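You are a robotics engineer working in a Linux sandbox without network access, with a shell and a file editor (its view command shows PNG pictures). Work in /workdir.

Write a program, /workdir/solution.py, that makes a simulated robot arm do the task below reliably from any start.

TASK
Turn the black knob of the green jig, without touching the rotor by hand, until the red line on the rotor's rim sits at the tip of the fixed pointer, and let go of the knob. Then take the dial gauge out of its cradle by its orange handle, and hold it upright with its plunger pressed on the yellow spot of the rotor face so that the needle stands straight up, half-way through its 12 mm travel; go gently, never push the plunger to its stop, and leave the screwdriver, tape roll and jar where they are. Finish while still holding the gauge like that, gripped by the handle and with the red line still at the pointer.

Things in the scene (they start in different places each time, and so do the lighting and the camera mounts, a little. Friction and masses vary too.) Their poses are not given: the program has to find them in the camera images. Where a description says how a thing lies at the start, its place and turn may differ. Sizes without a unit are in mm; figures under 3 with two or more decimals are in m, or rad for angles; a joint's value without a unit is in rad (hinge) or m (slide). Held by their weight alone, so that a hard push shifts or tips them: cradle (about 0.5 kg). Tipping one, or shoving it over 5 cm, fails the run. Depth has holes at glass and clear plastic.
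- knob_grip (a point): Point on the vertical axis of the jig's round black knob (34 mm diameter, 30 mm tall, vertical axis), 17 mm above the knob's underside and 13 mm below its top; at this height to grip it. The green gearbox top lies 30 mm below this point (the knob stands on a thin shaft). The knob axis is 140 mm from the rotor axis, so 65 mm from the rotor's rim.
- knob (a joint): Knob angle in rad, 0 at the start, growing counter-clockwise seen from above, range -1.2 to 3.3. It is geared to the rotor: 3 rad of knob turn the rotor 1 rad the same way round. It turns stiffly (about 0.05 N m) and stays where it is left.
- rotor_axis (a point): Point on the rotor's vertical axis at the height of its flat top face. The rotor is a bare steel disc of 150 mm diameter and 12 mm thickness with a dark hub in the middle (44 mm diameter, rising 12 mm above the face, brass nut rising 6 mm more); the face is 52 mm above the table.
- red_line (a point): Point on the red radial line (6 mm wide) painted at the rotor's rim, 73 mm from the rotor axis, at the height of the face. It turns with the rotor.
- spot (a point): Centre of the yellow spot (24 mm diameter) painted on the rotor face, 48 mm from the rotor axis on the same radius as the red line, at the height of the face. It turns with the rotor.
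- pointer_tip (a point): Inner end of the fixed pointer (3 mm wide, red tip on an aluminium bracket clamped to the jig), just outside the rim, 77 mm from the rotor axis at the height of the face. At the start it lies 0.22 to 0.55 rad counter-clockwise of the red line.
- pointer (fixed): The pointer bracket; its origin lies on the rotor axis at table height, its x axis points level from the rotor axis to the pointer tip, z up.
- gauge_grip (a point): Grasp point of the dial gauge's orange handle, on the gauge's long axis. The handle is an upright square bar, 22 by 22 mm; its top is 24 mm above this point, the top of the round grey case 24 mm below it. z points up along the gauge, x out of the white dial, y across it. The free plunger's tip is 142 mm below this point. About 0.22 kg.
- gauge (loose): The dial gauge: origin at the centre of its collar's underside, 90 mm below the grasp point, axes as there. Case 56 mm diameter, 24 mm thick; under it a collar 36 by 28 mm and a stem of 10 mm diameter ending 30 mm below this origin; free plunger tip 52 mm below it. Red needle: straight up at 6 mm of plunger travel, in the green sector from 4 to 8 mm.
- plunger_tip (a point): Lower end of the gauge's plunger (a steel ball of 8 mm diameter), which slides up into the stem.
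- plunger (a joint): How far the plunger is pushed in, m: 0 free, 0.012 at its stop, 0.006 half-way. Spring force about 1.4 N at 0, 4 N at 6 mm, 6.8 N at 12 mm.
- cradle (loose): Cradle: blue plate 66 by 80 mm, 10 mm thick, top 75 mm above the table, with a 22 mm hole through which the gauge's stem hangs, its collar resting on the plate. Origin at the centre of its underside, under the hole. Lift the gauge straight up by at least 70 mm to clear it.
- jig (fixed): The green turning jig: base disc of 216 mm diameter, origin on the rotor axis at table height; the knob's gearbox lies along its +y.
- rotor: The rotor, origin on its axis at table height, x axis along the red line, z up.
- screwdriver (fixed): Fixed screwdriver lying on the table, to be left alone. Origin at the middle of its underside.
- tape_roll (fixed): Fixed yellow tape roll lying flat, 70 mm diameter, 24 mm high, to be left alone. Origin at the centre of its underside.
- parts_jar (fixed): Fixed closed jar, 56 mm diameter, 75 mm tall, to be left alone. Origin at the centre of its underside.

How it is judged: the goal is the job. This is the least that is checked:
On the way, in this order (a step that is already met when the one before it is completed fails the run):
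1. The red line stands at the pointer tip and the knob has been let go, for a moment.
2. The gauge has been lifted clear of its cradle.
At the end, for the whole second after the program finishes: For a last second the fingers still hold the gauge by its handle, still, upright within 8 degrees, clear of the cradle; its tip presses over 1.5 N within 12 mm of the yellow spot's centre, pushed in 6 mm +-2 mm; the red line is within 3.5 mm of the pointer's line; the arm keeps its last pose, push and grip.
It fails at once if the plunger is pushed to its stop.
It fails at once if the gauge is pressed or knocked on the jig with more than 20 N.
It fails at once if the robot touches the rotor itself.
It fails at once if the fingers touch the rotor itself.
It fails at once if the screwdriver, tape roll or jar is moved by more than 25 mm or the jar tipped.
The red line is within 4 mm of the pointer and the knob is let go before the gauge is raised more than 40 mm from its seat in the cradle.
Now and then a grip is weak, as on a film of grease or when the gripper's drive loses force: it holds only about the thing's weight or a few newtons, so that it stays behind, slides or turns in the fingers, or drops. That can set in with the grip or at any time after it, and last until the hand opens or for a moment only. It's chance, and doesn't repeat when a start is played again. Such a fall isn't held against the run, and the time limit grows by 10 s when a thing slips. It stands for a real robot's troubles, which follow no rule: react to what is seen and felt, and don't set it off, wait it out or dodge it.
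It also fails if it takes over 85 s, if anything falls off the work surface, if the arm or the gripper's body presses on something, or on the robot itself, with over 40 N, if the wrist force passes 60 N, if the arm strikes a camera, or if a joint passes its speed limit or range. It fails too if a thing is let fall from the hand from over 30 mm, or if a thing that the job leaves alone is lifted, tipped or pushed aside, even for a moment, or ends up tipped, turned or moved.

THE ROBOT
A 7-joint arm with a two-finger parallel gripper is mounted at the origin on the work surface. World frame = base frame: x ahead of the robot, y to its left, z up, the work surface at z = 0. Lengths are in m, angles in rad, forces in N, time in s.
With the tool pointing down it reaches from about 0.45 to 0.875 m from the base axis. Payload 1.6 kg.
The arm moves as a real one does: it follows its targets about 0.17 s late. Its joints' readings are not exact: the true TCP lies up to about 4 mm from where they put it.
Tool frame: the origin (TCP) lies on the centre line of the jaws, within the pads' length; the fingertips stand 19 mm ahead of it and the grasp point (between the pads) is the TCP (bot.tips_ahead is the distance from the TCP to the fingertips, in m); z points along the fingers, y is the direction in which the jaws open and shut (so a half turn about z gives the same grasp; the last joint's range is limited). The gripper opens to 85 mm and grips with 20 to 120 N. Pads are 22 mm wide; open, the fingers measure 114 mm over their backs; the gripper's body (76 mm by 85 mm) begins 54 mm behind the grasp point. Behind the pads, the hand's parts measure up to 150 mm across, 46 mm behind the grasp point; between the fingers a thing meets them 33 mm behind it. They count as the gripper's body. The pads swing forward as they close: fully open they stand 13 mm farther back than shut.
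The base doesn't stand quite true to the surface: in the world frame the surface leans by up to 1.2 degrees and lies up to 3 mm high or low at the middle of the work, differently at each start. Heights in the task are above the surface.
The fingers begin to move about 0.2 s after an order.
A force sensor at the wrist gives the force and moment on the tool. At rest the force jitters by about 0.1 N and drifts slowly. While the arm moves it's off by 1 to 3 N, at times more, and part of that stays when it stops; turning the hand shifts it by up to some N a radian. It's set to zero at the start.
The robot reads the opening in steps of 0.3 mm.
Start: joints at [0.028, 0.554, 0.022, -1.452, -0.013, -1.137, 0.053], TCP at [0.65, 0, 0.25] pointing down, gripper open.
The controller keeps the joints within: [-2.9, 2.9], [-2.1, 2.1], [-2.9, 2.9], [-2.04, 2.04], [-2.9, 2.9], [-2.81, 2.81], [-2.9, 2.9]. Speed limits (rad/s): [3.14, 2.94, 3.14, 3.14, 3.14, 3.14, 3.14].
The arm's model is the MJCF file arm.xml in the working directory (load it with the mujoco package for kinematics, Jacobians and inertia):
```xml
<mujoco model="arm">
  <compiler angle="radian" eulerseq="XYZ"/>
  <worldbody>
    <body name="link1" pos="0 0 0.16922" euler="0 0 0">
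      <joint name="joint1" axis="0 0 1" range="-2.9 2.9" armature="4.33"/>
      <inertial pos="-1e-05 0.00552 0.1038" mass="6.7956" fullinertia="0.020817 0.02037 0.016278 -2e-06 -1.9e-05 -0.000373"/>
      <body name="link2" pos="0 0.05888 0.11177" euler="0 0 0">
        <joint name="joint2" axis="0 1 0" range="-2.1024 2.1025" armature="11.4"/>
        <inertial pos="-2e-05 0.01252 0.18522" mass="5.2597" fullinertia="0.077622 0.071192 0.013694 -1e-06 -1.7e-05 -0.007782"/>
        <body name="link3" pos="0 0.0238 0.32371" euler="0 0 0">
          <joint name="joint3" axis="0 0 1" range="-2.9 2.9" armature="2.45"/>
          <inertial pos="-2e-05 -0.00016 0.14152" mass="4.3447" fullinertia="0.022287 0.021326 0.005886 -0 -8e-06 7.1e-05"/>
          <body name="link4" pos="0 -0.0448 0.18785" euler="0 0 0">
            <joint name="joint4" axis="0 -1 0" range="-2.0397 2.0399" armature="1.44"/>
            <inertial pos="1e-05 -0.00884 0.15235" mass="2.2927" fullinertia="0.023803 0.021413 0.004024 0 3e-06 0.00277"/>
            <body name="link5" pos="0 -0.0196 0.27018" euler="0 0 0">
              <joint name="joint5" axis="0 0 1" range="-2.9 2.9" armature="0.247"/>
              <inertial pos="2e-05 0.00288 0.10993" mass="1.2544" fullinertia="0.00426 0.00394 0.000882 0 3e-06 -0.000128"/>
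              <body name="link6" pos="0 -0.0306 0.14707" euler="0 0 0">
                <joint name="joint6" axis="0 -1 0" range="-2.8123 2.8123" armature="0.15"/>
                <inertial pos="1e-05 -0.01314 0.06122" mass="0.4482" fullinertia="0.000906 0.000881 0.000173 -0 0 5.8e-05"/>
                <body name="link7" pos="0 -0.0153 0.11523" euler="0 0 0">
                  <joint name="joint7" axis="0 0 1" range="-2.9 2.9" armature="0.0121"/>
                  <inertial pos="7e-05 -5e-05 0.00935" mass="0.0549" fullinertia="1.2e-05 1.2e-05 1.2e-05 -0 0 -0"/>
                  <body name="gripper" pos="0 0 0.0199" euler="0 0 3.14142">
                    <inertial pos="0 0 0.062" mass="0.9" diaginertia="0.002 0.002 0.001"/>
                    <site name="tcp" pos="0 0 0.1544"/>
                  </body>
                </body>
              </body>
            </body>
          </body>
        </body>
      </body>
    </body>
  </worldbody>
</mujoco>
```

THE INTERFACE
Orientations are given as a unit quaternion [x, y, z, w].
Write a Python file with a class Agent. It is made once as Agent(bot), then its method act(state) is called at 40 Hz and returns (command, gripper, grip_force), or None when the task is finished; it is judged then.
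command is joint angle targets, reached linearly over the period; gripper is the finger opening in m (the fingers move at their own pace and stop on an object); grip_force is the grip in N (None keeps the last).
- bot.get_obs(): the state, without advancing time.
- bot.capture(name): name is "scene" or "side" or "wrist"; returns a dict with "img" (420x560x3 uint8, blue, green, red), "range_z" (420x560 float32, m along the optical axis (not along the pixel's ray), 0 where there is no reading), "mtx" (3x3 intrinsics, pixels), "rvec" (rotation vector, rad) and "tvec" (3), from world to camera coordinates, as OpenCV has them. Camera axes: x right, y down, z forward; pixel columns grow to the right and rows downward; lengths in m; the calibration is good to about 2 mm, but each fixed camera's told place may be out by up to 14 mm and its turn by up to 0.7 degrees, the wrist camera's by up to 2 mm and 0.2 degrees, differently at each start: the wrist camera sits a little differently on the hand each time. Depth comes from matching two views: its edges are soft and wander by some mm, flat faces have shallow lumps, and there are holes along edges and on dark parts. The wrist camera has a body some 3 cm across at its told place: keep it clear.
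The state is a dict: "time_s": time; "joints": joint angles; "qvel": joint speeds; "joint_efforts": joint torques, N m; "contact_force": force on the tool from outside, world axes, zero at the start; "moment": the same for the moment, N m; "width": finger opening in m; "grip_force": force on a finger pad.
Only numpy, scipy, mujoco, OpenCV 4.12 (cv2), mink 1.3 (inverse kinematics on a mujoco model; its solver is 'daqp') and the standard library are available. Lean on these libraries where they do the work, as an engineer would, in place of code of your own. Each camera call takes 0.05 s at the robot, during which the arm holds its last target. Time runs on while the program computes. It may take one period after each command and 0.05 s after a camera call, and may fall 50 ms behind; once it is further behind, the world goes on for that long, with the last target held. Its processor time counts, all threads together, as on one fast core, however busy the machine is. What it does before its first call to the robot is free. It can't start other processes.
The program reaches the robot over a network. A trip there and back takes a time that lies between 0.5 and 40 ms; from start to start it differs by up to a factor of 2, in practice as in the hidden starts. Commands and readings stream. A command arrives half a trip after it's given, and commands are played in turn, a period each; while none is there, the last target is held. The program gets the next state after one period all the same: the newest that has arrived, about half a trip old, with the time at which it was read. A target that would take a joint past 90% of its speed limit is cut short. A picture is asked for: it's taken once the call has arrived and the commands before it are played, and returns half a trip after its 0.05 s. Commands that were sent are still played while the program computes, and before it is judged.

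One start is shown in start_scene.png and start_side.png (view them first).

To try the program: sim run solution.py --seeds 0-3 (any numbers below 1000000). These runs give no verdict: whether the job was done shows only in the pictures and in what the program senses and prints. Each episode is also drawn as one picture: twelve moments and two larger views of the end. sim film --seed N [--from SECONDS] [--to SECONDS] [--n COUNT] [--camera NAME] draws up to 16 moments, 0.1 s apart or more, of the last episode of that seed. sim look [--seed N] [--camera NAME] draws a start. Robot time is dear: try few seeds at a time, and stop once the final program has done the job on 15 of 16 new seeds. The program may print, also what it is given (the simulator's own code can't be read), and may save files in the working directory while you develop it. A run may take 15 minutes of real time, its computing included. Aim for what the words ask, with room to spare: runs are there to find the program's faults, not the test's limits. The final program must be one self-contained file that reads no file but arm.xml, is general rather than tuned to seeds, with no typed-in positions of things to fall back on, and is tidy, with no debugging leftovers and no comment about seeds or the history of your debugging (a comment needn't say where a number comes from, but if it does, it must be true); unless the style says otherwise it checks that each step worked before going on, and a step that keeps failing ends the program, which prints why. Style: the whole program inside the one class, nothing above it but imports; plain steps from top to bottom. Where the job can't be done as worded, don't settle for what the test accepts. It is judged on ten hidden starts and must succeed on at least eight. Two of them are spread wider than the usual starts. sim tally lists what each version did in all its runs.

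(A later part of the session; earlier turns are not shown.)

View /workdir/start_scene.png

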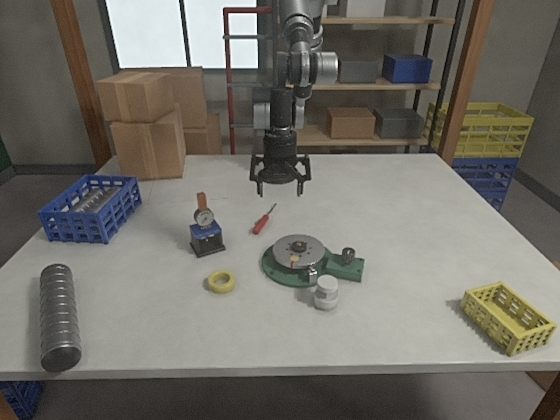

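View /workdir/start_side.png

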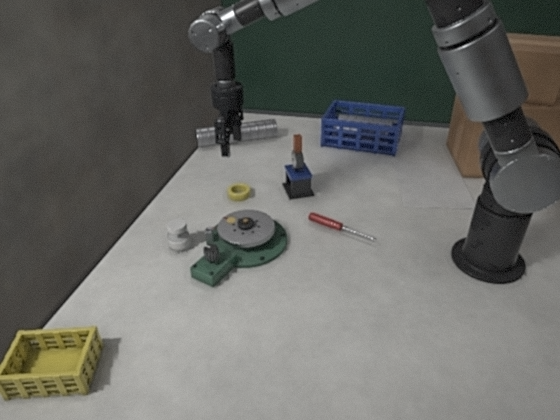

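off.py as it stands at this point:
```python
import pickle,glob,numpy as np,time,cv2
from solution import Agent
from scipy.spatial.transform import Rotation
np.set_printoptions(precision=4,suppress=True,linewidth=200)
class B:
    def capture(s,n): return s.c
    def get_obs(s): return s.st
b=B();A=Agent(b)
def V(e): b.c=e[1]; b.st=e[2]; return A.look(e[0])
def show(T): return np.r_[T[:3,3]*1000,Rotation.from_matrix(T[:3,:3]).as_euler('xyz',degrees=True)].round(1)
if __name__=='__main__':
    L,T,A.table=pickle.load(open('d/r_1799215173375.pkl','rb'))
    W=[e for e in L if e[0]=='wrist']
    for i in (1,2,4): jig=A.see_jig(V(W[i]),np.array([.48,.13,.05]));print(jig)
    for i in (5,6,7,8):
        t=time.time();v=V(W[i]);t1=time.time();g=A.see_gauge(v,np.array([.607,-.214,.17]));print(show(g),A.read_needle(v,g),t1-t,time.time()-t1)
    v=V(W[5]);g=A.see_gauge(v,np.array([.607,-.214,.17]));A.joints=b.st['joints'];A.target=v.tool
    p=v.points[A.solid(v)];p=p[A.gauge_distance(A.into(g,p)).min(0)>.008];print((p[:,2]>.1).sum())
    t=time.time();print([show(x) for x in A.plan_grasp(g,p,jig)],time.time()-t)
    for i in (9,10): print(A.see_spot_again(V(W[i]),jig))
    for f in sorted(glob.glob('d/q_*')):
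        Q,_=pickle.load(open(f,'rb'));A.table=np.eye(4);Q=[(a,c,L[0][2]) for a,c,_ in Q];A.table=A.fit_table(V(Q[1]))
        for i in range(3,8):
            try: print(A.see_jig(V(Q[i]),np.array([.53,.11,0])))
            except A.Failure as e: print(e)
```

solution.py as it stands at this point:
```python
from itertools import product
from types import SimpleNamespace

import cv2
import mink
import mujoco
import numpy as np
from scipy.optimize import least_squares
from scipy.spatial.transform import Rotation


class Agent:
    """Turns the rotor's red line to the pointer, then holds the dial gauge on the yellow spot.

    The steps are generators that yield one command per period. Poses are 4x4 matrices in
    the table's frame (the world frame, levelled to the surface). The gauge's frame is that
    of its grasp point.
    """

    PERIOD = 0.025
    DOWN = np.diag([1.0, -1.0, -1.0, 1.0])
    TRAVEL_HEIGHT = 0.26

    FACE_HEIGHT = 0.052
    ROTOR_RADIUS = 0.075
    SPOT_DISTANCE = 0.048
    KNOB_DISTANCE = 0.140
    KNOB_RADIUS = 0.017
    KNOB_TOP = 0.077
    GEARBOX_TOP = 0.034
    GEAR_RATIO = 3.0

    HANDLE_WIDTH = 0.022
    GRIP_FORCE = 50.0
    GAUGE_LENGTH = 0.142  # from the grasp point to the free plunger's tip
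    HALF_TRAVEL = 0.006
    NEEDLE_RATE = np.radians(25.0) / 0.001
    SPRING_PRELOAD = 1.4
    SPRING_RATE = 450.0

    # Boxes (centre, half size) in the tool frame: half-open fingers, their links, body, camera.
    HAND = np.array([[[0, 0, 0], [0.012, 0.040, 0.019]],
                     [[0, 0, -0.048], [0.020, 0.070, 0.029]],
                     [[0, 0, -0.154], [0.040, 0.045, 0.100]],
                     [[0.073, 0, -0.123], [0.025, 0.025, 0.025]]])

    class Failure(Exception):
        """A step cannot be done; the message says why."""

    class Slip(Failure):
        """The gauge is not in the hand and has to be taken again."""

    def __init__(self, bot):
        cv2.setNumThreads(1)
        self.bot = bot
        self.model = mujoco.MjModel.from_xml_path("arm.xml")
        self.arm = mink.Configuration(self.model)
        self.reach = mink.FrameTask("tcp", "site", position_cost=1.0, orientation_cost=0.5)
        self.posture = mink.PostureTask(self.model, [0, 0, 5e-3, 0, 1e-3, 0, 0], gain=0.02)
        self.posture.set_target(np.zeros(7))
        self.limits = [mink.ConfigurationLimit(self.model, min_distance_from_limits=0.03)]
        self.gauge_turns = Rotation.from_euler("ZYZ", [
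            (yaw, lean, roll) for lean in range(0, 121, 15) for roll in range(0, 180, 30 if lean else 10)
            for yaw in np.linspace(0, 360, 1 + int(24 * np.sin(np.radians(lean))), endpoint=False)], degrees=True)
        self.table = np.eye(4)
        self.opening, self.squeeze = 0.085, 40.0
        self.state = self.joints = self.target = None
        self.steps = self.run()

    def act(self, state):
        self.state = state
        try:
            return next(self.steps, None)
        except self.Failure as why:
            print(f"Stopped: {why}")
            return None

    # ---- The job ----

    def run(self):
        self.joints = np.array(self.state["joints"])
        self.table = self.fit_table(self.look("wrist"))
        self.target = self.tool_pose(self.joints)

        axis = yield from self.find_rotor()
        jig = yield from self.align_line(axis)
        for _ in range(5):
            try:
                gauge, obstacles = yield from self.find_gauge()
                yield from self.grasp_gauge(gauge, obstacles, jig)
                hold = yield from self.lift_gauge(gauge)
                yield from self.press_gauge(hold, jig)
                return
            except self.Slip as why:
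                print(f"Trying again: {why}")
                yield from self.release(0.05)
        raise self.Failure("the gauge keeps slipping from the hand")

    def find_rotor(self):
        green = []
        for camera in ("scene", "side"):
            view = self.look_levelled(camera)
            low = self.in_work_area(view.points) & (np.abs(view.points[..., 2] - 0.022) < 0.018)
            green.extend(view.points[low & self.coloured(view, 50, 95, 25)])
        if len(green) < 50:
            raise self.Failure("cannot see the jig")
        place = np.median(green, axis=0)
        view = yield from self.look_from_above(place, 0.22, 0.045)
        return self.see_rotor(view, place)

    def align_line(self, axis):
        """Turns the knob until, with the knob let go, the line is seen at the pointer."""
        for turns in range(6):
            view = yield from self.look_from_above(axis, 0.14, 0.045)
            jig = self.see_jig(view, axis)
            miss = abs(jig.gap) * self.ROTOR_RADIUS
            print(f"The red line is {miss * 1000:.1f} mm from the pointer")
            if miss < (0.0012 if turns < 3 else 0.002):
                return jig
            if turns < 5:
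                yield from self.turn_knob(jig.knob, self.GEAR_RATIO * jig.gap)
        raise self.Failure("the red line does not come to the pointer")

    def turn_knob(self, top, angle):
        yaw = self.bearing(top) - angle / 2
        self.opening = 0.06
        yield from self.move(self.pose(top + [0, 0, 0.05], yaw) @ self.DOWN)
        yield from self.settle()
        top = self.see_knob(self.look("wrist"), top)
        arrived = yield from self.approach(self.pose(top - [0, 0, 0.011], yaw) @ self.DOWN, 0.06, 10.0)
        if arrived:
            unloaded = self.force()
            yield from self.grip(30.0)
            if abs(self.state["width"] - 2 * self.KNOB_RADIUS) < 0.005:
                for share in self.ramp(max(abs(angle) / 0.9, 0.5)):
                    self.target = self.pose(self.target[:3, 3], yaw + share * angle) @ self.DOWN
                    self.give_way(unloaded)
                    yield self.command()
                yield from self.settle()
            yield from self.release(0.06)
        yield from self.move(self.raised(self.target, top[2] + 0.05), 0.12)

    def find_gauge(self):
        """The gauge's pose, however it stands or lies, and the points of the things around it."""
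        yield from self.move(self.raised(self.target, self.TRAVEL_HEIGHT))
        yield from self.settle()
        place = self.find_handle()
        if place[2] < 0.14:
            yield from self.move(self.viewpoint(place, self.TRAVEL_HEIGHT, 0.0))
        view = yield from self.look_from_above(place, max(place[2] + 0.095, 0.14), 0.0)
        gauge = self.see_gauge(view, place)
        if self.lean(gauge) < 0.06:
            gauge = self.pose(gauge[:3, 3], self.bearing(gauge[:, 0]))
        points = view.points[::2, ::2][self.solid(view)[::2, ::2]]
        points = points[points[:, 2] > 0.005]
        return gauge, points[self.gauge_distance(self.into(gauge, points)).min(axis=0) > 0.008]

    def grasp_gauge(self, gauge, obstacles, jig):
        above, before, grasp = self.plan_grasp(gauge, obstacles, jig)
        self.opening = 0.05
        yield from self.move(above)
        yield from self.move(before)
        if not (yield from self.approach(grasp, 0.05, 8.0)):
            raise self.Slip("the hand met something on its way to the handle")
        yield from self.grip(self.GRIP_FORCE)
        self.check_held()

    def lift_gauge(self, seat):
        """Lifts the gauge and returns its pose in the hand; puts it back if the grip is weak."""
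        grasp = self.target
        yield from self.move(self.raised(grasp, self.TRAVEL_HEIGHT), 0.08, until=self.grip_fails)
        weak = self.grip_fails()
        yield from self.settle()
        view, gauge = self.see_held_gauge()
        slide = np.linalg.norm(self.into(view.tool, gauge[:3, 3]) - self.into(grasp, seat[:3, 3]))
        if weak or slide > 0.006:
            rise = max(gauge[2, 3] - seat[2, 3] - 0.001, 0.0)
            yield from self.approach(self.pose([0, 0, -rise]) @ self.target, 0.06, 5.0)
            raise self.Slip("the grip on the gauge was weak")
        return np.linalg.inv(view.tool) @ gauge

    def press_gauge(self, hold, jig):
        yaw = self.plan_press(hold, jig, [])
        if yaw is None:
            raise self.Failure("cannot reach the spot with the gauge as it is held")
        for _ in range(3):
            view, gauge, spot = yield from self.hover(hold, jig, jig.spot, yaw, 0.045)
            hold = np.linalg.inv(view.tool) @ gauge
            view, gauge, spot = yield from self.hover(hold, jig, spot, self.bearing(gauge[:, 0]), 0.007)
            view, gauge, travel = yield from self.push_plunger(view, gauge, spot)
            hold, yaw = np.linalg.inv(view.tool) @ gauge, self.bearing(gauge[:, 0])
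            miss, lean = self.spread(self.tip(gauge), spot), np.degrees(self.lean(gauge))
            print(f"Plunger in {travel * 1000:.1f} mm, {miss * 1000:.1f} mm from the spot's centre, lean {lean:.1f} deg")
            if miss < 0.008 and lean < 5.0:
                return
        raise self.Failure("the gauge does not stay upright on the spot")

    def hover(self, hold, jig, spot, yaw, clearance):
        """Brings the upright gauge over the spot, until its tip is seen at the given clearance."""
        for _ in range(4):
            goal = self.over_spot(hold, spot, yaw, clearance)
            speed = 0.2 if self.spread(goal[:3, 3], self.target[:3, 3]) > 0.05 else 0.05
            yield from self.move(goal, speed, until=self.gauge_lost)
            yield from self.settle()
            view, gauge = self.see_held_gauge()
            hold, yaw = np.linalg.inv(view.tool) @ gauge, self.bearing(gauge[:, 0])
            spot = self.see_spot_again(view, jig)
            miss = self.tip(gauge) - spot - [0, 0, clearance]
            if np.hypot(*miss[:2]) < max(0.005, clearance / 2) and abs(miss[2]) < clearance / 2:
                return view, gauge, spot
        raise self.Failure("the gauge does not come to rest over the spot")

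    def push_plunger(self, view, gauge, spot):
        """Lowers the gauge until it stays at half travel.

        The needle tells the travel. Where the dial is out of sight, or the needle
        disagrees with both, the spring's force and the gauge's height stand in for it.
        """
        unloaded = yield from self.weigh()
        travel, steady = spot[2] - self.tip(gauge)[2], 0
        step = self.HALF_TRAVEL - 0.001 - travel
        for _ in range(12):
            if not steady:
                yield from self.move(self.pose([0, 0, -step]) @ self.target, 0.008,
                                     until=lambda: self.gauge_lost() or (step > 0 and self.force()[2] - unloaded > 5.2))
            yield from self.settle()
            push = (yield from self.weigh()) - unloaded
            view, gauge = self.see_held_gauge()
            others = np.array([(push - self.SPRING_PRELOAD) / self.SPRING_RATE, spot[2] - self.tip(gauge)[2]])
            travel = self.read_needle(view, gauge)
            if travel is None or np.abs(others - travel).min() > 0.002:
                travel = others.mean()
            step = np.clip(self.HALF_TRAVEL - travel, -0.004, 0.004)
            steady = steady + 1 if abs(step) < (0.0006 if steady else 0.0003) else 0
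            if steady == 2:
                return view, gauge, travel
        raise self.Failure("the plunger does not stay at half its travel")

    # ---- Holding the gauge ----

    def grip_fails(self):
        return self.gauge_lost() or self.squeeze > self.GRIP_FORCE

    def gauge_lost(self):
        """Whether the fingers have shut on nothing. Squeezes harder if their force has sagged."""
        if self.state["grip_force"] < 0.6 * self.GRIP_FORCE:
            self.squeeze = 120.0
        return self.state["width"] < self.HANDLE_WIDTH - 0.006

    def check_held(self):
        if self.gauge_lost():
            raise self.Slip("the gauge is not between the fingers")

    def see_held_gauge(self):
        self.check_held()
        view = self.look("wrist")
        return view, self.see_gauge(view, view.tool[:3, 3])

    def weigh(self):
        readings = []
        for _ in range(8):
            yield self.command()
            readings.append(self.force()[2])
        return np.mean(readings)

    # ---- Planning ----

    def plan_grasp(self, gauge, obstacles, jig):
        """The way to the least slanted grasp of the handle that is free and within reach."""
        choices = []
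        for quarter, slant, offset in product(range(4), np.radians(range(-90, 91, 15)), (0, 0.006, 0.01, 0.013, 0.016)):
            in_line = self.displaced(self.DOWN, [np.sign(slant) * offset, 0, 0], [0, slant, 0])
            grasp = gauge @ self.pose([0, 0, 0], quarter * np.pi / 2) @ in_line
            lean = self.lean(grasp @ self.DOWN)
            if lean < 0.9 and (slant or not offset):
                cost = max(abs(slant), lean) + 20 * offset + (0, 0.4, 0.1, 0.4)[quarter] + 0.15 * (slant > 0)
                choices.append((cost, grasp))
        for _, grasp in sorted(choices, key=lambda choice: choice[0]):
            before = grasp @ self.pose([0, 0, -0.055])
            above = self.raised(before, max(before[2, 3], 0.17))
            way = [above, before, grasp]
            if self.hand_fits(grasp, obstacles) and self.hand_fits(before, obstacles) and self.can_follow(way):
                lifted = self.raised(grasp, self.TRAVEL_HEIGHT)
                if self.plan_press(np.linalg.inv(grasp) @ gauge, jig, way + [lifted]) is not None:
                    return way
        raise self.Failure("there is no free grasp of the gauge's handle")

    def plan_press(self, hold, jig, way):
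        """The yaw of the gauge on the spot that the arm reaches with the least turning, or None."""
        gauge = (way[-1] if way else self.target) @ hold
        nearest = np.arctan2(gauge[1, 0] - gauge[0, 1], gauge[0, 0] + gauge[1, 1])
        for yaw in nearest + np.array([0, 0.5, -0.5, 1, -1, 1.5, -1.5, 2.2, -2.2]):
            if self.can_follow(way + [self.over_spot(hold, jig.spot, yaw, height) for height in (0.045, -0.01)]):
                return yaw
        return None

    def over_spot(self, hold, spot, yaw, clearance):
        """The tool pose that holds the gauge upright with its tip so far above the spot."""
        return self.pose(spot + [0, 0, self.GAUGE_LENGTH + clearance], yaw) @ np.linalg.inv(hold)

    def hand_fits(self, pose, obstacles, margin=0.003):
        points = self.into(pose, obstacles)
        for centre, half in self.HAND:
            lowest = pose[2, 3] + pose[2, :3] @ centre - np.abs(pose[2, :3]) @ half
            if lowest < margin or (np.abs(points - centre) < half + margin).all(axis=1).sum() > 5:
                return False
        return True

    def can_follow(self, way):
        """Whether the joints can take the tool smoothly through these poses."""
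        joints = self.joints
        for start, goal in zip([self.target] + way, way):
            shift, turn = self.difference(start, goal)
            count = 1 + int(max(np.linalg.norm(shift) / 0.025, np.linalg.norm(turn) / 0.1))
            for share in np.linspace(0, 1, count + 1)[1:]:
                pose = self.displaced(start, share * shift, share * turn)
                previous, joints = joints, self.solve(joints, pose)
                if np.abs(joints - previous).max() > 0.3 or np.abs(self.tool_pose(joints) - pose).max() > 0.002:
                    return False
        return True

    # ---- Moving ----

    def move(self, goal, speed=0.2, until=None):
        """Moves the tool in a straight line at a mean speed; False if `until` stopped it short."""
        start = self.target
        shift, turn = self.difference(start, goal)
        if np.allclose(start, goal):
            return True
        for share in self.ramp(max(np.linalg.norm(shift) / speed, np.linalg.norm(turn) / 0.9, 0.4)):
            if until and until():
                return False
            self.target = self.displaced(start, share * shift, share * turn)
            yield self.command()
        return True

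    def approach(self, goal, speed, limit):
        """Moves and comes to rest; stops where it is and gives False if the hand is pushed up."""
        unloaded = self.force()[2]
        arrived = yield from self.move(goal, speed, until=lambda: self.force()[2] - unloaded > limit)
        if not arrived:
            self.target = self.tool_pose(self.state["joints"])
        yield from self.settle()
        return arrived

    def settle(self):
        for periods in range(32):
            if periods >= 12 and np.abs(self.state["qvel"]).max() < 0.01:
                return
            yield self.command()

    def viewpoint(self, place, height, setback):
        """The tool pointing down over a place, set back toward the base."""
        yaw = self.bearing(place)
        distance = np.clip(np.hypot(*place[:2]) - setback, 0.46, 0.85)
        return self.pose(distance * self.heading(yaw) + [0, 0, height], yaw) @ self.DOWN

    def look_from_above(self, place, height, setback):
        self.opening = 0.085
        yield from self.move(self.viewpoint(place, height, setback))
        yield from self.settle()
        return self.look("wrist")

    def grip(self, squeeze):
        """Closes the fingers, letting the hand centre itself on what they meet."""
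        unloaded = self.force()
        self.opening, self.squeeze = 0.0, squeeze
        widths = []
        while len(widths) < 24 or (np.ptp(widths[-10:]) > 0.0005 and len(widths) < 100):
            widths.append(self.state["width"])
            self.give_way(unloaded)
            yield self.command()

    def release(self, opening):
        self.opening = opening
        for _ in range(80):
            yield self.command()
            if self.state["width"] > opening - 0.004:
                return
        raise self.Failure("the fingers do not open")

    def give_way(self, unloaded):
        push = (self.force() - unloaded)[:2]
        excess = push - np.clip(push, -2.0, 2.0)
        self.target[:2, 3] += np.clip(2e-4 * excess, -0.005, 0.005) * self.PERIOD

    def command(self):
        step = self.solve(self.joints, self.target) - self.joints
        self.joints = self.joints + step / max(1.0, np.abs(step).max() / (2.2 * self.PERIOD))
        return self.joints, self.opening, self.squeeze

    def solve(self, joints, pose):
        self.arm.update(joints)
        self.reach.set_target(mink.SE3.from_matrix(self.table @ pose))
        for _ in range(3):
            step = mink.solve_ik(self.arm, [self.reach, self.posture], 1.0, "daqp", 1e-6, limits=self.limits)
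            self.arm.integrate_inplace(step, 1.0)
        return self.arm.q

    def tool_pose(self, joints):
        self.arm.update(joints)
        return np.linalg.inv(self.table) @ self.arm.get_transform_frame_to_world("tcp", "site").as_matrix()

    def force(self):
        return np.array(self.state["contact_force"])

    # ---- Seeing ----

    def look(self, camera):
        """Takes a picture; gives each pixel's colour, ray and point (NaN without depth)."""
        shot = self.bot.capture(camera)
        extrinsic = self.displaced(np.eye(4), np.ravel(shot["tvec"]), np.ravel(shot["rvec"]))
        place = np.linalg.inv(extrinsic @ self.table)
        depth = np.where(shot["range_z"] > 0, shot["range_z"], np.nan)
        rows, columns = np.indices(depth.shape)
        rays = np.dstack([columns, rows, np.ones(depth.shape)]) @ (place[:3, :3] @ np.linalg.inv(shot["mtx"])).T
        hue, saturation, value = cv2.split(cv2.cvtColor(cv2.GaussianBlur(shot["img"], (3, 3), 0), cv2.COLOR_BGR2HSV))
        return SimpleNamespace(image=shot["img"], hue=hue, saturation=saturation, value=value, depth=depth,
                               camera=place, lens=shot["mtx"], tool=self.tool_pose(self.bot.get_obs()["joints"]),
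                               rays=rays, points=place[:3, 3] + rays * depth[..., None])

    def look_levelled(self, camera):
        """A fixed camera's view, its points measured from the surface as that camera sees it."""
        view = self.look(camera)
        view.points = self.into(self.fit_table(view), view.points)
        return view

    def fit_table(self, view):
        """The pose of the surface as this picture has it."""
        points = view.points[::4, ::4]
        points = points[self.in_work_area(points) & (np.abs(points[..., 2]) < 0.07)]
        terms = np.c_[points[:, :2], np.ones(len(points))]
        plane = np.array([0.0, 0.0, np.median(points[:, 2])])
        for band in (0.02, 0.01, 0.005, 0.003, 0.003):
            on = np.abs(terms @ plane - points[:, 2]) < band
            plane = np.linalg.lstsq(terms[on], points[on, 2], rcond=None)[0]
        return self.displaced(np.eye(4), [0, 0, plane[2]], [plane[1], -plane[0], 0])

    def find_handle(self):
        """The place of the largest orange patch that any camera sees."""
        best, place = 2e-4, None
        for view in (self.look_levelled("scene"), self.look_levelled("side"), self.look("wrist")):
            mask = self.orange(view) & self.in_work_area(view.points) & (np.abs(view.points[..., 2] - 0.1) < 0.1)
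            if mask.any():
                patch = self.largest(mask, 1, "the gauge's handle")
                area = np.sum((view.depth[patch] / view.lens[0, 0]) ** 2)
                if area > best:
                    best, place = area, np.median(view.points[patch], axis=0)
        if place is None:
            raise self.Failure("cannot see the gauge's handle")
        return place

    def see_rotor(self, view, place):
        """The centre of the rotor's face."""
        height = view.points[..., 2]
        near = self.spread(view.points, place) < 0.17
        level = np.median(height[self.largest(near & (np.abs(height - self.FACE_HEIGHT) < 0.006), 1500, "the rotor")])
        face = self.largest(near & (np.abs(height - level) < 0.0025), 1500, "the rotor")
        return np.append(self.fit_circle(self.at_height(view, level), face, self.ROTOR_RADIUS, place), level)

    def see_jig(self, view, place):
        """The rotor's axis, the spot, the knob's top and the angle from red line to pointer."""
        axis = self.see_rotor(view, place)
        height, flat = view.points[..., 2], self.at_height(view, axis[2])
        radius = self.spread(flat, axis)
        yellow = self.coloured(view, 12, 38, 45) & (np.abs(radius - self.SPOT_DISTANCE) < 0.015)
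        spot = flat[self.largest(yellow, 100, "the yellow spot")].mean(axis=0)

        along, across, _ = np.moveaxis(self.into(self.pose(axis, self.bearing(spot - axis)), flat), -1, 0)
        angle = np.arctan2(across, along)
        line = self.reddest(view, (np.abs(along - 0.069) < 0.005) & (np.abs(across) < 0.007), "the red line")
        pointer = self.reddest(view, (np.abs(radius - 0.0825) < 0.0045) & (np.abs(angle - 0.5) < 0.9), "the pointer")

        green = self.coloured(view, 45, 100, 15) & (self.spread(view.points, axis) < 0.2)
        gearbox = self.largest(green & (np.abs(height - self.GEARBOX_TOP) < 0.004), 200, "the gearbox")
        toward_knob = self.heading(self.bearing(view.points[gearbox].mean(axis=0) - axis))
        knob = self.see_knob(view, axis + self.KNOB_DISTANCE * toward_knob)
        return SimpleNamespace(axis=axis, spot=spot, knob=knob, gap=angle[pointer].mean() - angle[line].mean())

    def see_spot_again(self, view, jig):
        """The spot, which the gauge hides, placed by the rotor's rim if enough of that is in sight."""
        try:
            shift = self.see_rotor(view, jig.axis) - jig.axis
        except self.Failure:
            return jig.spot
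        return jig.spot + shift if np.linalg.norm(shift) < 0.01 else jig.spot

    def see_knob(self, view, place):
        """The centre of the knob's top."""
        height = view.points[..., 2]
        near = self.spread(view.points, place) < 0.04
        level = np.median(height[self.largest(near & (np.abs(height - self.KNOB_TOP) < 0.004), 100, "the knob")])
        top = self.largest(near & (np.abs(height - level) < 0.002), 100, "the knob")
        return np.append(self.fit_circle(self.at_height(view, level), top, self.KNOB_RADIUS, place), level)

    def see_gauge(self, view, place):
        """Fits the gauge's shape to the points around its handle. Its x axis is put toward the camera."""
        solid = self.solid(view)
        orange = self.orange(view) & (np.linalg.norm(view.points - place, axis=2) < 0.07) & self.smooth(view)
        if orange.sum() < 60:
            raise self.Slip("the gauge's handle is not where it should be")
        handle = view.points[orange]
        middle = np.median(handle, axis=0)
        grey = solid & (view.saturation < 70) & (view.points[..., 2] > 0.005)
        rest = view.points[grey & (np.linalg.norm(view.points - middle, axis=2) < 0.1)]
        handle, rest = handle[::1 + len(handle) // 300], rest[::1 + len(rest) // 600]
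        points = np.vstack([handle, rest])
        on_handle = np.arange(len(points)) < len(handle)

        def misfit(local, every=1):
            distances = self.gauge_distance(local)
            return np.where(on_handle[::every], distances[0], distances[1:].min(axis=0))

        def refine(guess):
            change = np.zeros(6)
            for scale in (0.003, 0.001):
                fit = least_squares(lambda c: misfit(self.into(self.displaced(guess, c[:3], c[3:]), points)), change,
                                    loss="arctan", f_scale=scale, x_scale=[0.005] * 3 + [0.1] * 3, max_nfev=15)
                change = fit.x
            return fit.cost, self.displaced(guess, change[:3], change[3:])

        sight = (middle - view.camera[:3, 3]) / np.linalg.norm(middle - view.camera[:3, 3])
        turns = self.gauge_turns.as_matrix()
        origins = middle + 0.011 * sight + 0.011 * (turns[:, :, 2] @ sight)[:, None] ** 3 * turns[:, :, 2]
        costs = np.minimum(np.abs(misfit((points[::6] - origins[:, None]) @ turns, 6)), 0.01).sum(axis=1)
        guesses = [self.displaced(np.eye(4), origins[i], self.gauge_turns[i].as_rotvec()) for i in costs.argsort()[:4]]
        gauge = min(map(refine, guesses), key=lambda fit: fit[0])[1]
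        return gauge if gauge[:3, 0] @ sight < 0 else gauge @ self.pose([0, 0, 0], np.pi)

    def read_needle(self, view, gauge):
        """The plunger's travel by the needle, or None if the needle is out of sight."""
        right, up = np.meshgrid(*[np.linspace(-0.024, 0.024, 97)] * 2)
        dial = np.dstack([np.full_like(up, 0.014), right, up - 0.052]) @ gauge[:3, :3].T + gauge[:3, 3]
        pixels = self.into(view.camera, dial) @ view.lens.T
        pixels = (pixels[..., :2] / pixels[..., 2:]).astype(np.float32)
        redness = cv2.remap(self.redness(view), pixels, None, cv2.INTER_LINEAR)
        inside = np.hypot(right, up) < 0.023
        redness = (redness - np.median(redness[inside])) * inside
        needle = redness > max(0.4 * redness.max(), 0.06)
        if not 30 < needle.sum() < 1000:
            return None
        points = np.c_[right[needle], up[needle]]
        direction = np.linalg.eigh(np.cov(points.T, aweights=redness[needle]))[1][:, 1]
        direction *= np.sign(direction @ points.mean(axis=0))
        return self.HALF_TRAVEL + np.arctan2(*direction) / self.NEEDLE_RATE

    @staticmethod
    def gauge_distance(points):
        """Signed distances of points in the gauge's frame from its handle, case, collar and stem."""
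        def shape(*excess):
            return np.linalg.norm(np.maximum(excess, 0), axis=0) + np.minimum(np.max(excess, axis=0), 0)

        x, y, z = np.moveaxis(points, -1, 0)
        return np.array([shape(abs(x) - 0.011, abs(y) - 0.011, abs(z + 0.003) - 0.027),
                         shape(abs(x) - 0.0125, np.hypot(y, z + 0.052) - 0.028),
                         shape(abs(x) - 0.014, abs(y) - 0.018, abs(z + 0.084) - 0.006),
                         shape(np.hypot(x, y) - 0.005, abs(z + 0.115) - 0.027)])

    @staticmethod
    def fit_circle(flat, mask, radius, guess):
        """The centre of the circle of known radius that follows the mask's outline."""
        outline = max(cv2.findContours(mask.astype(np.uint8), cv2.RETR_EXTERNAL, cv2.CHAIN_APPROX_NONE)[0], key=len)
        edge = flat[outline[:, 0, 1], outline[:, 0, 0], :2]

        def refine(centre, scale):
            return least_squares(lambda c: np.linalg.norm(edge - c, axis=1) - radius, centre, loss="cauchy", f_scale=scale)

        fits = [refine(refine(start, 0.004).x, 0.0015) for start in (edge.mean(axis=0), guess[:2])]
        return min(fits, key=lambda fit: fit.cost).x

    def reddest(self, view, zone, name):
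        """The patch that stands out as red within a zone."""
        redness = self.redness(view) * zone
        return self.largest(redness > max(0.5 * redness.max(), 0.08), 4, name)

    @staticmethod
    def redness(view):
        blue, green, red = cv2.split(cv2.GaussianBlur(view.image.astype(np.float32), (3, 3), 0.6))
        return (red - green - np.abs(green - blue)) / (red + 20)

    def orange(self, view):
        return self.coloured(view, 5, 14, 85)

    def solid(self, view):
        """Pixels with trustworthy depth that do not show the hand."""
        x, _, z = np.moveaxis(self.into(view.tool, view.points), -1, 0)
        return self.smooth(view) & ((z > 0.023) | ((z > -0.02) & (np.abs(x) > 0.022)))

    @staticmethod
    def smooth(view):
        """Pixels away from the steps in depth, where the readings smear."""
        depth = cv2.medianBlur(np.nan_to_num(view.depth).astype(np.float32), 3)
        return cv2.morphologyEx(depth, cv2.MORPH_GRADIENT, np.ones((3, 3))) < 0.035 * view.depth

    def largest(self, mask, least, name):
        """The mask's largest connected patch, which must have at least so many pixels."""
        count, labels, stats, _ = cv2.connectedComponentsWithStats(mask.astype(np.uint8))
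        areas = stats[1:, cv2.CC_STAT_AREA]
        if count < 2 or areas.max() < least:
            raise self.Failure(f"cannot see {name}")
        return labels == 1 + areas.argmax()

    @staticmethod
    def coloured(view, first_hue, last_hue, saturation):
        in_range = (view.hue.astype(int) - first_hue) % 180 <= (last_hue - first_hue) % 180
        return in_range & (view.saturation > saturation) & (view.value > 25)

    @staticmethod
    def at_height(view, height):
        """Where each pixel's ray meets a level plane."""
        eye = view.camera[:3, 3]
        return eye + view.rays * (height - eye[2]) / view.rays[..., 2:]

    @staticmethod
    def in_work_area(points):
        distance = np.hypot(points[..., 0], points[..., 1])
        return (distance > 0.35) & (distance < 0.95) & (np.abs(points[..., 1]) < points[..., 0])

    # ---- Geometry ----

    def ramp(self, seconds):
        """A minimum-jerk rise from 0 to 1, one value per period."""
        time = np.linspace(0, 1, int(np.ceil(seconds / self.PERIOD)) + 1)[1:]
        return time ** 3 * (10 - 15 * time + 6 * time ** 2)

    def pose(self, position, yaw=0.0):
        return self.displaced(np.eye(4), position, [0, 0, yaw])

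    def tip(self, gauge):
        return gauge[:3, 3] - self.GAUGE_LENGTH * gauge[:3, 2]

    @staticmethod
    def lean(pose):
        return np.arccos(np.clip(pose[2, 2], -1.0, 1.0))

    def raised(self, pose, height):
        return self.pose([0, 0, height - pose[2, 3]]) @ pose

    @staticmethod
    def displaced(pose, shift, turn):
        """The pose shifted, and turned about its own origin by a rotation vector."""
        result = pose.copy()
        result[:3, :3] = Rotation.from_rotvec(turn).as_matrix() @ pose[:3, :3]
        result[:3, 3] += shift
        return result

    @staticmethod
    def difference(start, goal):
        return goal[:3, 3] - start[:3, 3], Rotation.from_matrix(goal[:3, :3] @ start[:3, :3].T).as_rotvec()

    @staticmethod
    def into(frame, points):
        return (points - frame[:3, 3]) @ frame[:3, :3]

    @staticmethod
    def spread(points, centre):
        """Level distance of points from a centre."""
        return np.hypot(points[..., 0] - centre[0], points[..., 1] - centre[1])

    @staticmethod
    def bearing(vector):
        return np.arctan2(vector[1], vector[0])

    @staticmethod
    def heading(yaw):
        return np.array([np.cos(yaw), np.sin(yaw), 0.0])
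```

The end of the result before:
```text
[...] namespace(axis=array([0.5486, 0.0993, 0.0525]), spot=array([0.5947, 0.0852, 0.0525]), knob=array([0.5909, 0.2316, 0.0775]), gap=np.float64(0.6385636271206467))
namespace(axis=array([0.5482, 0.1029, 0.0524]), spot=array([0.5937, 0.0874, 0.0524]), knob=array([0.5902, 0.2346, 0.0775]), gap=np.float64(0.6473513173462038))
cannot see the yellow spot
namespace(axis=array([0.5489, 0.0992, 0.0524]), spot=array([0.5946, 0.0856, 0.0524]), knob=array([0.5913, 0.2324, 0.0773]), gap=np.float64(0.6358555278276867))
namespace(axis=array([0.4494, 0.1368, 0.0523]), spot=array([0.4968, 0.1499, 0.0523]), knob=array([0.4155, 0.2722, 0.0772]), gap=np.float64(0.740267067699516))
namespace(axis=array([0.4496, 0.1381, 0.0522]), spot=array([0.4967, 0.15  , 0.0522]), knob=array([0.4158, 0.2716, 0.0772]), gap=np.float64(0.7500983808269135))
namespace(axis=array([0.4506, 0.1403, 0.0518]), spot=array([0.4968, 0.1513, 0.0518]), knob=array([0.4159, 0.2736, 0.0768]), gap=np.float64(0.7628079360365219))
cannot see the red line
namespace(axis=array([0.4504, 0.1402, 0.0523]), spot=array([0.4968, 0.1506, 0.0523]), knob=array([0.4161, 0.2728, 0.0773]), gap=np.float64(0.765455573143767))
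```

```bash
cd /workdir; python - <<'E'
s=open('solution.py').read()
i=s.index("    def see_gauge");j=s.index("    def read_needle")
s=s[:i]+'''    def see_gauge(self, view, place):
        """Fits the gauge's shape to what is seen around its handle. Its x axis is put toward the camera."""
        orange = self.orange(view) & (np.linalg.norm(view.points - place, axis=2) < 0.07)
        handle = view.points[orange & self.smooth(view)]
        if len(handle) < 60:
            raise self.Slip("the gauge's handle is not where it should be")
        middle = np.median(handle, axis=0)
        grey = self.solid(view) & (view.saturation < 70) & (view.points[..., 2] > 0.005)
        body = view.points[grey & (np.linalg.norm(view.points - middle, axis=2) < 0.1)]
        handle, body = handle[::1 + len(handle) // 300], body[::1 + len(body) // 600]
        patches = cv2.connectedComponents(self.orange(view).astype(np.uint8))[1]
        rim = view.rays[self.outline(patches == np.bincount(patches[orange]).argmax())] @ view.camera[:3, :3]

        def misfit(change, guess):
            gauge = self.displaced(guess, change[:3], change[3:])
            corners = self.into(view.camera, self.HANDLE_CORNERS @ gauge[:3, :3].T + gauge[:3, 3])
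            sides = ConvexHull(corners[:, :2] / corners[:, 2:]).equations
            overhang = np.maximum((rim @ sides.T).max(axis=1) * corners[:, 2].mean() + 0.0005, 0)
            return np.r_[self.gauge_distance(self.into(gauge, handle))[0],
                         self.gauge_distance(self.into(gauge, body))[1:].min(axis=0), overhang]

        sight = (middle - view.camera[:3, 3]) / np.linalg.norm(middle - view.camera[:3, 3])
        turns = self.gauge_turns.as_matrix()
        origins = middle + 0.011 * (sight + (turns[:, :, 2] @ sight)[:, None] ** 3 * turns[:, :, 2])
        distances = np.c_[self.gauge_distance((handle[::6] - origins[:, None]) @ turns)[0],
                          self.gauge_distance((body[::6] - origins[:, None]) @ turns)[1:].min(axis=0)]
        fits = []
        for index in np.minimum(np.abs(distances), 0.01).sum(axis=1).argsort()[:4]:
            gauge = self.displaced(np.eye(4), origins[index], self.gauge_turns[index].as_rotvec())
            for scale in (0.003, 0.0015):
                fit = least_squares(misfit, np.zeros(6), args=(gauge,), loss="arctan", f_scale=scale,
                                    x_scale=[0.005] * 3 + [0.1] * 3, max_nfev=12)
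                gauge = self.displaced(gauge, fit.x[:3], fit.x[3:])
            fits.append((fit.cost, gauge))
        gauge = min(fits, key=lambda fit: fit[0])[1]
        return gauge if gauge[:3, 0] @ sight < 0 else gauge @ self.pose([0, 0, 0], np.pi)

'''+s[j:]
s=s.replace('''    @staticmethod
    def fit_circle(flat,''','''    def fit_circle(self, flat,''').replace('''        outline = max(cv2.findContours(mask.astype(np.uint8), cv2.RETR_EXTERNAL, cv2.CHAIN_APPROX_NONE)[0], key=len)
        edge = flat[outline[:, 0, 1], outline[:, 0, 0], :2]
''','''        edge = flat[self.outline(mask)][:, :2]
''').replace("    def largest(",'''    @staticmethod
    def outline(mask):
        """Rows and columns of the pixels on a patch's outer edge."""
        contour = max(cv2.findContours(mask.astype(np.uint8), cv2.RETR_EXTERNAL, cv2.CHAIN_APPROX_NONE)[0], key=len)
        return contour[:, 0, 1], contour[:, 0, 0]

    def largest(''').replace("from scipy.spatial.t","from scipy.spatial import ConvexHull\nfrom scipy.spatial.t").replace("    GRIP_FORCE =","    HANDLE_CORNERS = np.array(list(product((-0.011, 0.011), (-0.011, 0.011), (-0.026, 0.024))))\n    GRIP_FORCE =")
open('solution.py','w').write(s)
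E
OMP_NUM_THREADS=1 python off.py | sed -n 4,9p
python -c "
from off import *
r=[]
for f in sorted(glob.glob('d/q_*')):
    L,_=pickle.load(open(f,'rb'))
    from types import SimpleNamespace as N
    f=lambda i:cv2.cvtColor(np.clip(A.redness(N(image=L[i][1]['img']))*600,0,255).astype('u1'),cv2.COLOR_GRAY2BGR)
    r.append(np.hstack([L[6][1]['img'],f(4),f(1)]))
cv2.imwrite('d/m.png',np.vstack(r))"
cat >> tail.txt <<'E'
    def read_needle(self, view, gauge):
        r=super().read_needle(view,gauge); import sys; f=sys._getframe(1).f_locals
        print('   t%.1f needle'%self.state['time_s'],None if r is None else round(r*1e3,2),'force,geom',(f['others']*1e3).round(2)); return r
    def see_held_gauge(self):
        v,g=super().see_held_gauge(); h=self.DOWN@np.linalg.inv(v.tool)@g
        if VERB: print('   t%.1f hold'%self.state['time_s'],(h[:3,3]*1e3).round(1),Rotation.from_matrix(h[:3,:3]).as_rotvec(degrees=True).round(1),round(self.state['grip_force']))
        return v,g
VERB=1
E
cat solution.py tail.txt > dev.py; sim run dev.py --seeds 3-6
```

View /workdir/d/m.png

```text
[ 607.5 -215.1  165.2    0.4   -0.4    0.9] 0.00015237151837782254 0.007106781005859375 0.1795046329498291
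[ 607.4 -215.1  165.1   -0.1   -0.3    1. ] 1.0839728034547913e-06 0.006107807159423828 0.1869659423828125
[ 607.4 -212.7  165.     0.3   -0.3    1.2] 0.0003262940925082324 0.005038022994995117 0.16081643104553223
[ 606.3 -212.1  165.2   -0.2   -0.4    0.3] -0.00017561901475949496 0.004874706268310547 0.19396495819091797
278
[array([ 607.1, -215.5,  220.2, -179.6,   -0.4,    0.9]), array([ 607.1, -215.5,  220.2, -179.6,   -0.4,    0.9]), array([ 607.5, -215.1,  165.2, -179.6,   -0.4,    0.9])] 0.06432867050170898
seed 3: ran (29.43 s, 1.27 s of it while the program computed)
  peaks (forces smoothed over 0.04 s; joint_speed as a share of its limit): {'wrist_N': 17.87, 'joint_speed': 0.66}
  printed:
    The red line is 49.9 mm from the pointer
    The red line is 0.6 mm from the pointer
       t20.0 hold [-0.2  0.4 -0.6] [-0.1 -0.1  0.1] 52
       t22.3 hold [-0.3  0.2 -0.4] [-0.  -0.   0.4] 52
       t23.6 hold [-0.2  0.3 -0.4] [-0.1 -0.1  0.4] 52
       t26.1 hold [-0.2  0.3 -0.4] [-0.1 -0.   0.4] 52
       t26.1 needle 4.91 force,geom [4.98 5.2 ]
       t27.2 hold [-0.2  0.3 -0.4] [0.  0.  0.3] 52
       t27.2 needle 5.77 force,geom [5.92 6.27]
       t27.9 hold [-0.2  0.3 -0.4] [-0.1 -0.1  0.2] 52
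       t27.9 needle 5.78 force,geom [5.92 6.31]
    Plunger in 5.8 mm, 0.3 mm from the spot's centre, lean 0.0 deg
    d/r_88b771.pkl 27.9
seed 4: ran (28.93 s, 1.41 s of it while the program computed)
  peaks (forces smoothed over 0.04 s; joint_speed as a share of its limit): {'wrist_N': 13.92, 'joint_speed': 0.55}
  printed:
    The red line is 50.4 mm from the pointer
    The red line is 0.3 mm from the pointer
       t19.1 hold [-0.3  0.6 -0.1] [-0.5 -0.2  0.3] 52
       t21.7 hold [-0.3  0.2  0. ] [-0.1 -0.1  0.6] 52
       t23.1 hold [-0.4  0.6  0. ] [-0.3 -0.2  0.6] 52
       t25.5 hold [-0.4  0.6 -0. ] [-0.4 -0.1  0.2] 52
       t25.5 needle 5.16 force,geom [4.61 5.2 ]
       t26.6 hold [-0.3  0.6 -0. ] [-0.4 -0.1  0.2] 52
       t26.6 needle 5.8 force,geom [5.31 6.02]
       t27.4 hold [-0.4  0.6 -0.1] [-0.5 -0.1  0.3] 52
       t27.4 needle 5.82 force,geom [5.38 6.07]
    Plunger in 5.8 mm, 0.9 mm from the spot's centre, lean 0.4 deg
    d/r_8a9d68.pkl 27.4
seed 5: ran (28.67 s, 1.35 s of it while the program computed)
  peaks (forces smoothed over 0.04 s; joint_speed as a share of its limit): {'wrist_N': 16.4, 'joint_speed': 0.57}
  printed:
    The red line is 47.2 mm from the pointer
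    The red line is 0.4 mm from the pointer
       t18.9 hold [-0.1  0.  -0.1] [-0.2 -0.2 -0.3] 49
       t21.5 hold [-0.1  0.  -0. ] [-0.2 -0.2 -0.2] 49
       t22.8 hold [-0.1 -0.  -0.1] [-0.1 -0.1 -0.2] 49
       t25.2 hold [-0.1 -0.1 -0.1] [-0.1 -0.1 -0. ] 50
       t25.2 needle 5.04 force,geom [4.64 5.2 ]
       t26.4 hold [-0.1 -0.1 -0.1] [-0.1 -0.1 -0.1] 50
       t26.4 needle 5.87 force,geom [5.89 6.12]
       t27.1 hold [-0.1 -0.  -0.2] [-0.1 -0.2 -0.4] 50
       t27.1 needle 5.79 force,geom [6.14 6.25]
    Plunger in 5.8 mm, 0.3 mm from the spot's centre, lean 0.1 deg
    d/r_e18032.pkl 27.1
seed 6: ran (30.28 s, 1.19 s of it while the program computed)
  peaks (forces smoothed over 0.04 s; joint_speed as a share of its limit): {'wrist_N': 13.14, 'joint_speed': 0.57}
  printed:
    The red line is 54.6 mm from the pointer
    The red line is 0.2 mm from the pointer
       t20.5 hold [-0.3 -0.2  0. ] [-0.2 -0.2  0.3] 50
       t23.2 hold [-0.4 -0.4  0.1] [-0.1 -0.3  0.5] 50
       t24.5 hold [-0.4 -0.3  0.2] [-0.2 -0.3  0.4] 50
       t27.0 hold [-0.4 -0.3  0.1] [-0.2 -0.3  0.4] 51
       t27.0 needle 5.24 force,geom [5.9 5.2]
       t28.1 hold [-0.4 -0.3  0.2] [-0.2 -0.3  0.3] 51
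       t28.1 needle 5.88 force,geom [6.56 5.96]
       t28.8 hold [-0.4 -0.3  0.1] [-0.1 -0.3  0.5] 51
       t28.8 needle 5.88 force,geom [6.6  6.01]
    Plunger in 5.9 mm, 0.3 mm from the spot's centre, lean 0.0 deg
    d/r_9c637d.pkl 28.8
seed 3 drawn, picture: /workdir/pics/film_11_3.png
seed 4 drawn, picture: /workdir/pics/film_11_4.png
seed 5 drawn, picture: /workdir/pics/film_11_5.png
seed 6 drawn, picture: /workdir/pics/film_11_6.png
4 run
```

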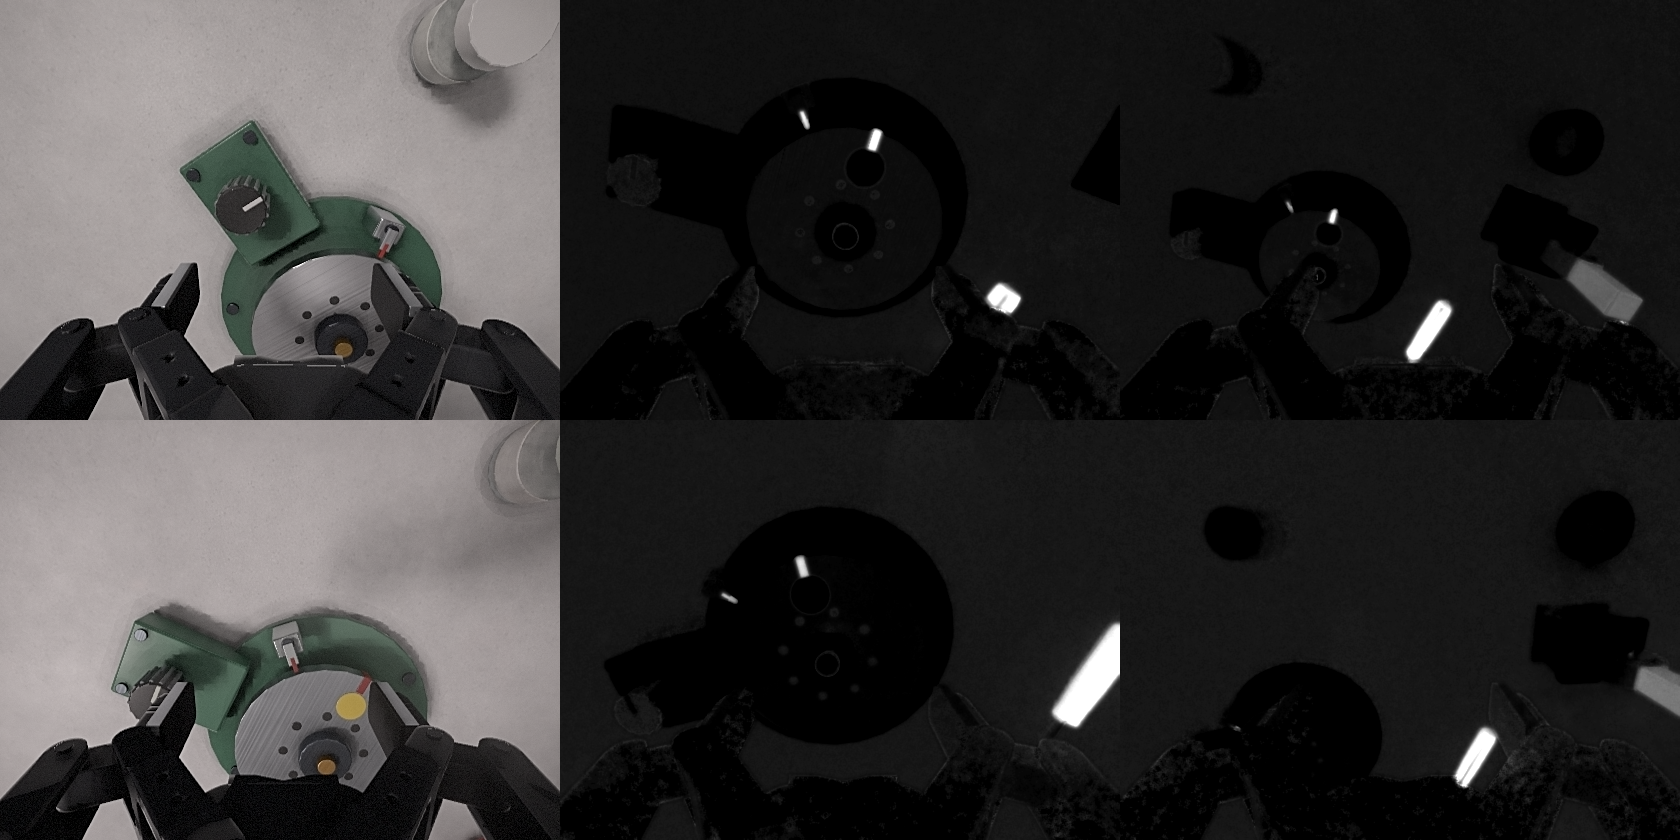

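```bash
cd /workdir; cat > t.py <<'E'
from off import *
for f in glob.glob('d/r_*'):
    L,T,A.table=pickle.load(open(f,'rb'));q=np.array([t[0]['joints'] for t in T]);i=q[:,3].argmin()
    k=[t for t in T if abs(t[0]['width']-.033)<.002 and t[0]['grip_force']>5]
    print(f,q.min(0),q.max(0)[6],show(A.tool_pose(q[i])),show(T[i][1]),'knob r',np.hypot(*k[0][1][:2,3]).round(3),np.abs([t[0]['contact_force'] for t in k]).max(0))
    for e in L[:9]:
        v=V(e);m=A.in_work_area(v.points)&(v.points[...,2]<.2)&(v.points[...,2]>.145)&A.coloured(v,170,25,60)
        if m.sum()>50: print('   ',e[0],m.sum(),np.percentile(v.hue[m],[5,50,95]),np.percentile(v.saturation[m],[5,50,95]),np.sum((v.depth[m&A.orange(v)]/v.lens[0,0])**2))
    v=V(L[4]);j=A.see_jig(v,v.tool[:3,3]);m=A.spread(v.points,j.spot)<.01;print('    spot',np.median(v.hue[m]),np.median(v.saturation[m]),np.median(v.value[m]))
E
python t.py
```

```text
d/r_e18032.pkl [-0.3208  0.2748 -0.013  -1.9107 -0.0129 -1.1366 -0.9159] 0.9707379319650705 [494.  176.5 140.3 180.   -0.   19.7] [495.6 180.1 139.7 180.    0.   18.6] knob r 0.651 [ 7.2543  4.1882 15.5842]
    wrist 552 [8. 9. 9.] [125. 160. 168.] 0.0004414641531172542
    scene 124 [ 9.    9.   10.85] [ 69.15 125.   154.4 ] 0.0008893830859946223
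    side 86 [8. 8. 9.] [ 92.75 127.   135.  ] 0.0006757919661787126
    wrist 114 [0. 2. 4.] [ 62.   74.5 132.4] 0.0
    wrist 78 [13. 17. 19.] [64.  71.5 94. ] 0.0
    wrist 120 [0.95 2.   6.  ] [ 62.95  76.   127.1 ] 0.0
    scene 128 [ 9.  9. 11.] [ 64.05 129.5  145.  ] 0.0008913439351838887
    side 92 [8. 8. 9.] [104.55 123.5  131.45] 0.0007336328716191987
    spot 22.0 149.0 168.0
d/r_88b771.pkl [-0.3006  0.2    -0.362  -2.0106 -0.0328 -1.1366 -0.927 ] 1.0666607768426237 [436.  142.9 143.1 179.8   0.5  18.2] [437.7 141.4 140.  180.    0.   17.9] knob r 0.549 [ 7.7592  3.2489 17.205 ]
    scene 83 [10.1 11.  12. ] [ 76. 130. 137.] 0.0006131196787270731
    side 93 [ 9. 10. 10.] [ 80.2 125.  140. ] 0.0007115234787671691
    wrist 150 [0. 1. 3.] [ 63.    88.   121.55] 0.0
    wrist 157 [0. 1. 2.] [ 62.   87.  119.4] 0.0
    scene 81 [11. 11. 11.] [ 88. 134. 143.] 0.0006339034385875026
    spot 18.0 146.0 174.0
d/r_9c637d.pkl [-0.3526  0.277  -0.0136 -1.9723 -0.0129 -1.1385 -1.058 ] 1.1230621577008173 [ 464.6  160.7  140.1 -180.    -0.    18.9] [467.1 166.5 139.5 180.    0.   17. ] knob r 0.611 [ 6.1907  5.2934 13.2931]
    wrist 688 [ 9. 11. 12.] [126. 155. 175.] 0.0004815284892447145
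    scene 123 [10. 11. 12.] [ 73.2 110.  130.9] 0.0007976226439597488
    side 112 [ 9. 10. 10.] [ 76.65 118.   131.  ] 0.0008724057224178599
    wrist 61 [0. 0. 2.] [61. 67. 85.] 0.0
    scene 114 [10. 10. 12.] [ 77.3  112.   130.35] 0.0007571023408109625
    spot 19.0 147.0 146.0
d/r_1799215173375.pkl [-0.2949  0.239  -0.1766 -2.0102 -0.0129 -1.1815 -1.0916] 1.1724012018530767 [438.  136.6 142.5 179.9   0.3  17.3] [439.8 134.7 140.  180.    0.   17. ] knob r 0.496 [ 5.0268  7.0899 23.982 ]
    wrist 1234 [6. 8. 8.] [ 91. 130. 134.] 0.0007492710776759121
    scene 112 [ 9. 10. 11.] [ 87.55 136.   153.45] 0.000692455025217408
    side 72 [8. 9. 9.] [ 97.55 118.   126.45] 0.0006081239666292322
    wrist 151 [  0.   0. 179.] [ 65.  88. 141.] 0.0
    wrist 144 [  0.   0. 179.] [ 64.    88.5  138.85] 0.0
    wrist 1258 [4. 8. 9.] [ 80. 131. 143.] 0.0005799460651788977
    wrist 1902 [5. 8. 9.] [ 85. 133. 145.] 0.0006527421223689928
    spot 22.0 131.0 147.0
d/r_8a9d68.pkl [-0.3624  0.3877 -0.0137 -1.8126 -0.0132 -1.1926 -0.9681] 1.0501325505112102 [ 539.6  127.6  140.  -180.    -0.    13.2] [543.6 133.8 139.4 180.    0.   11. ] knob r 0.683 [ 5.191   3.5871 13.3081]
    scene 129 [8. 8. 9.] [ 64.  94. 114.] 0.0006558851063488812
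    side 57 [6. 6. 7.] [ 82.6 102.  117.2] 0.0004516333705429325
    scene 125 [7. 8. 9.] [ 64.   93.  113.4] 0.0006198747516460256
    spot 19.0 133.0 162.0
```

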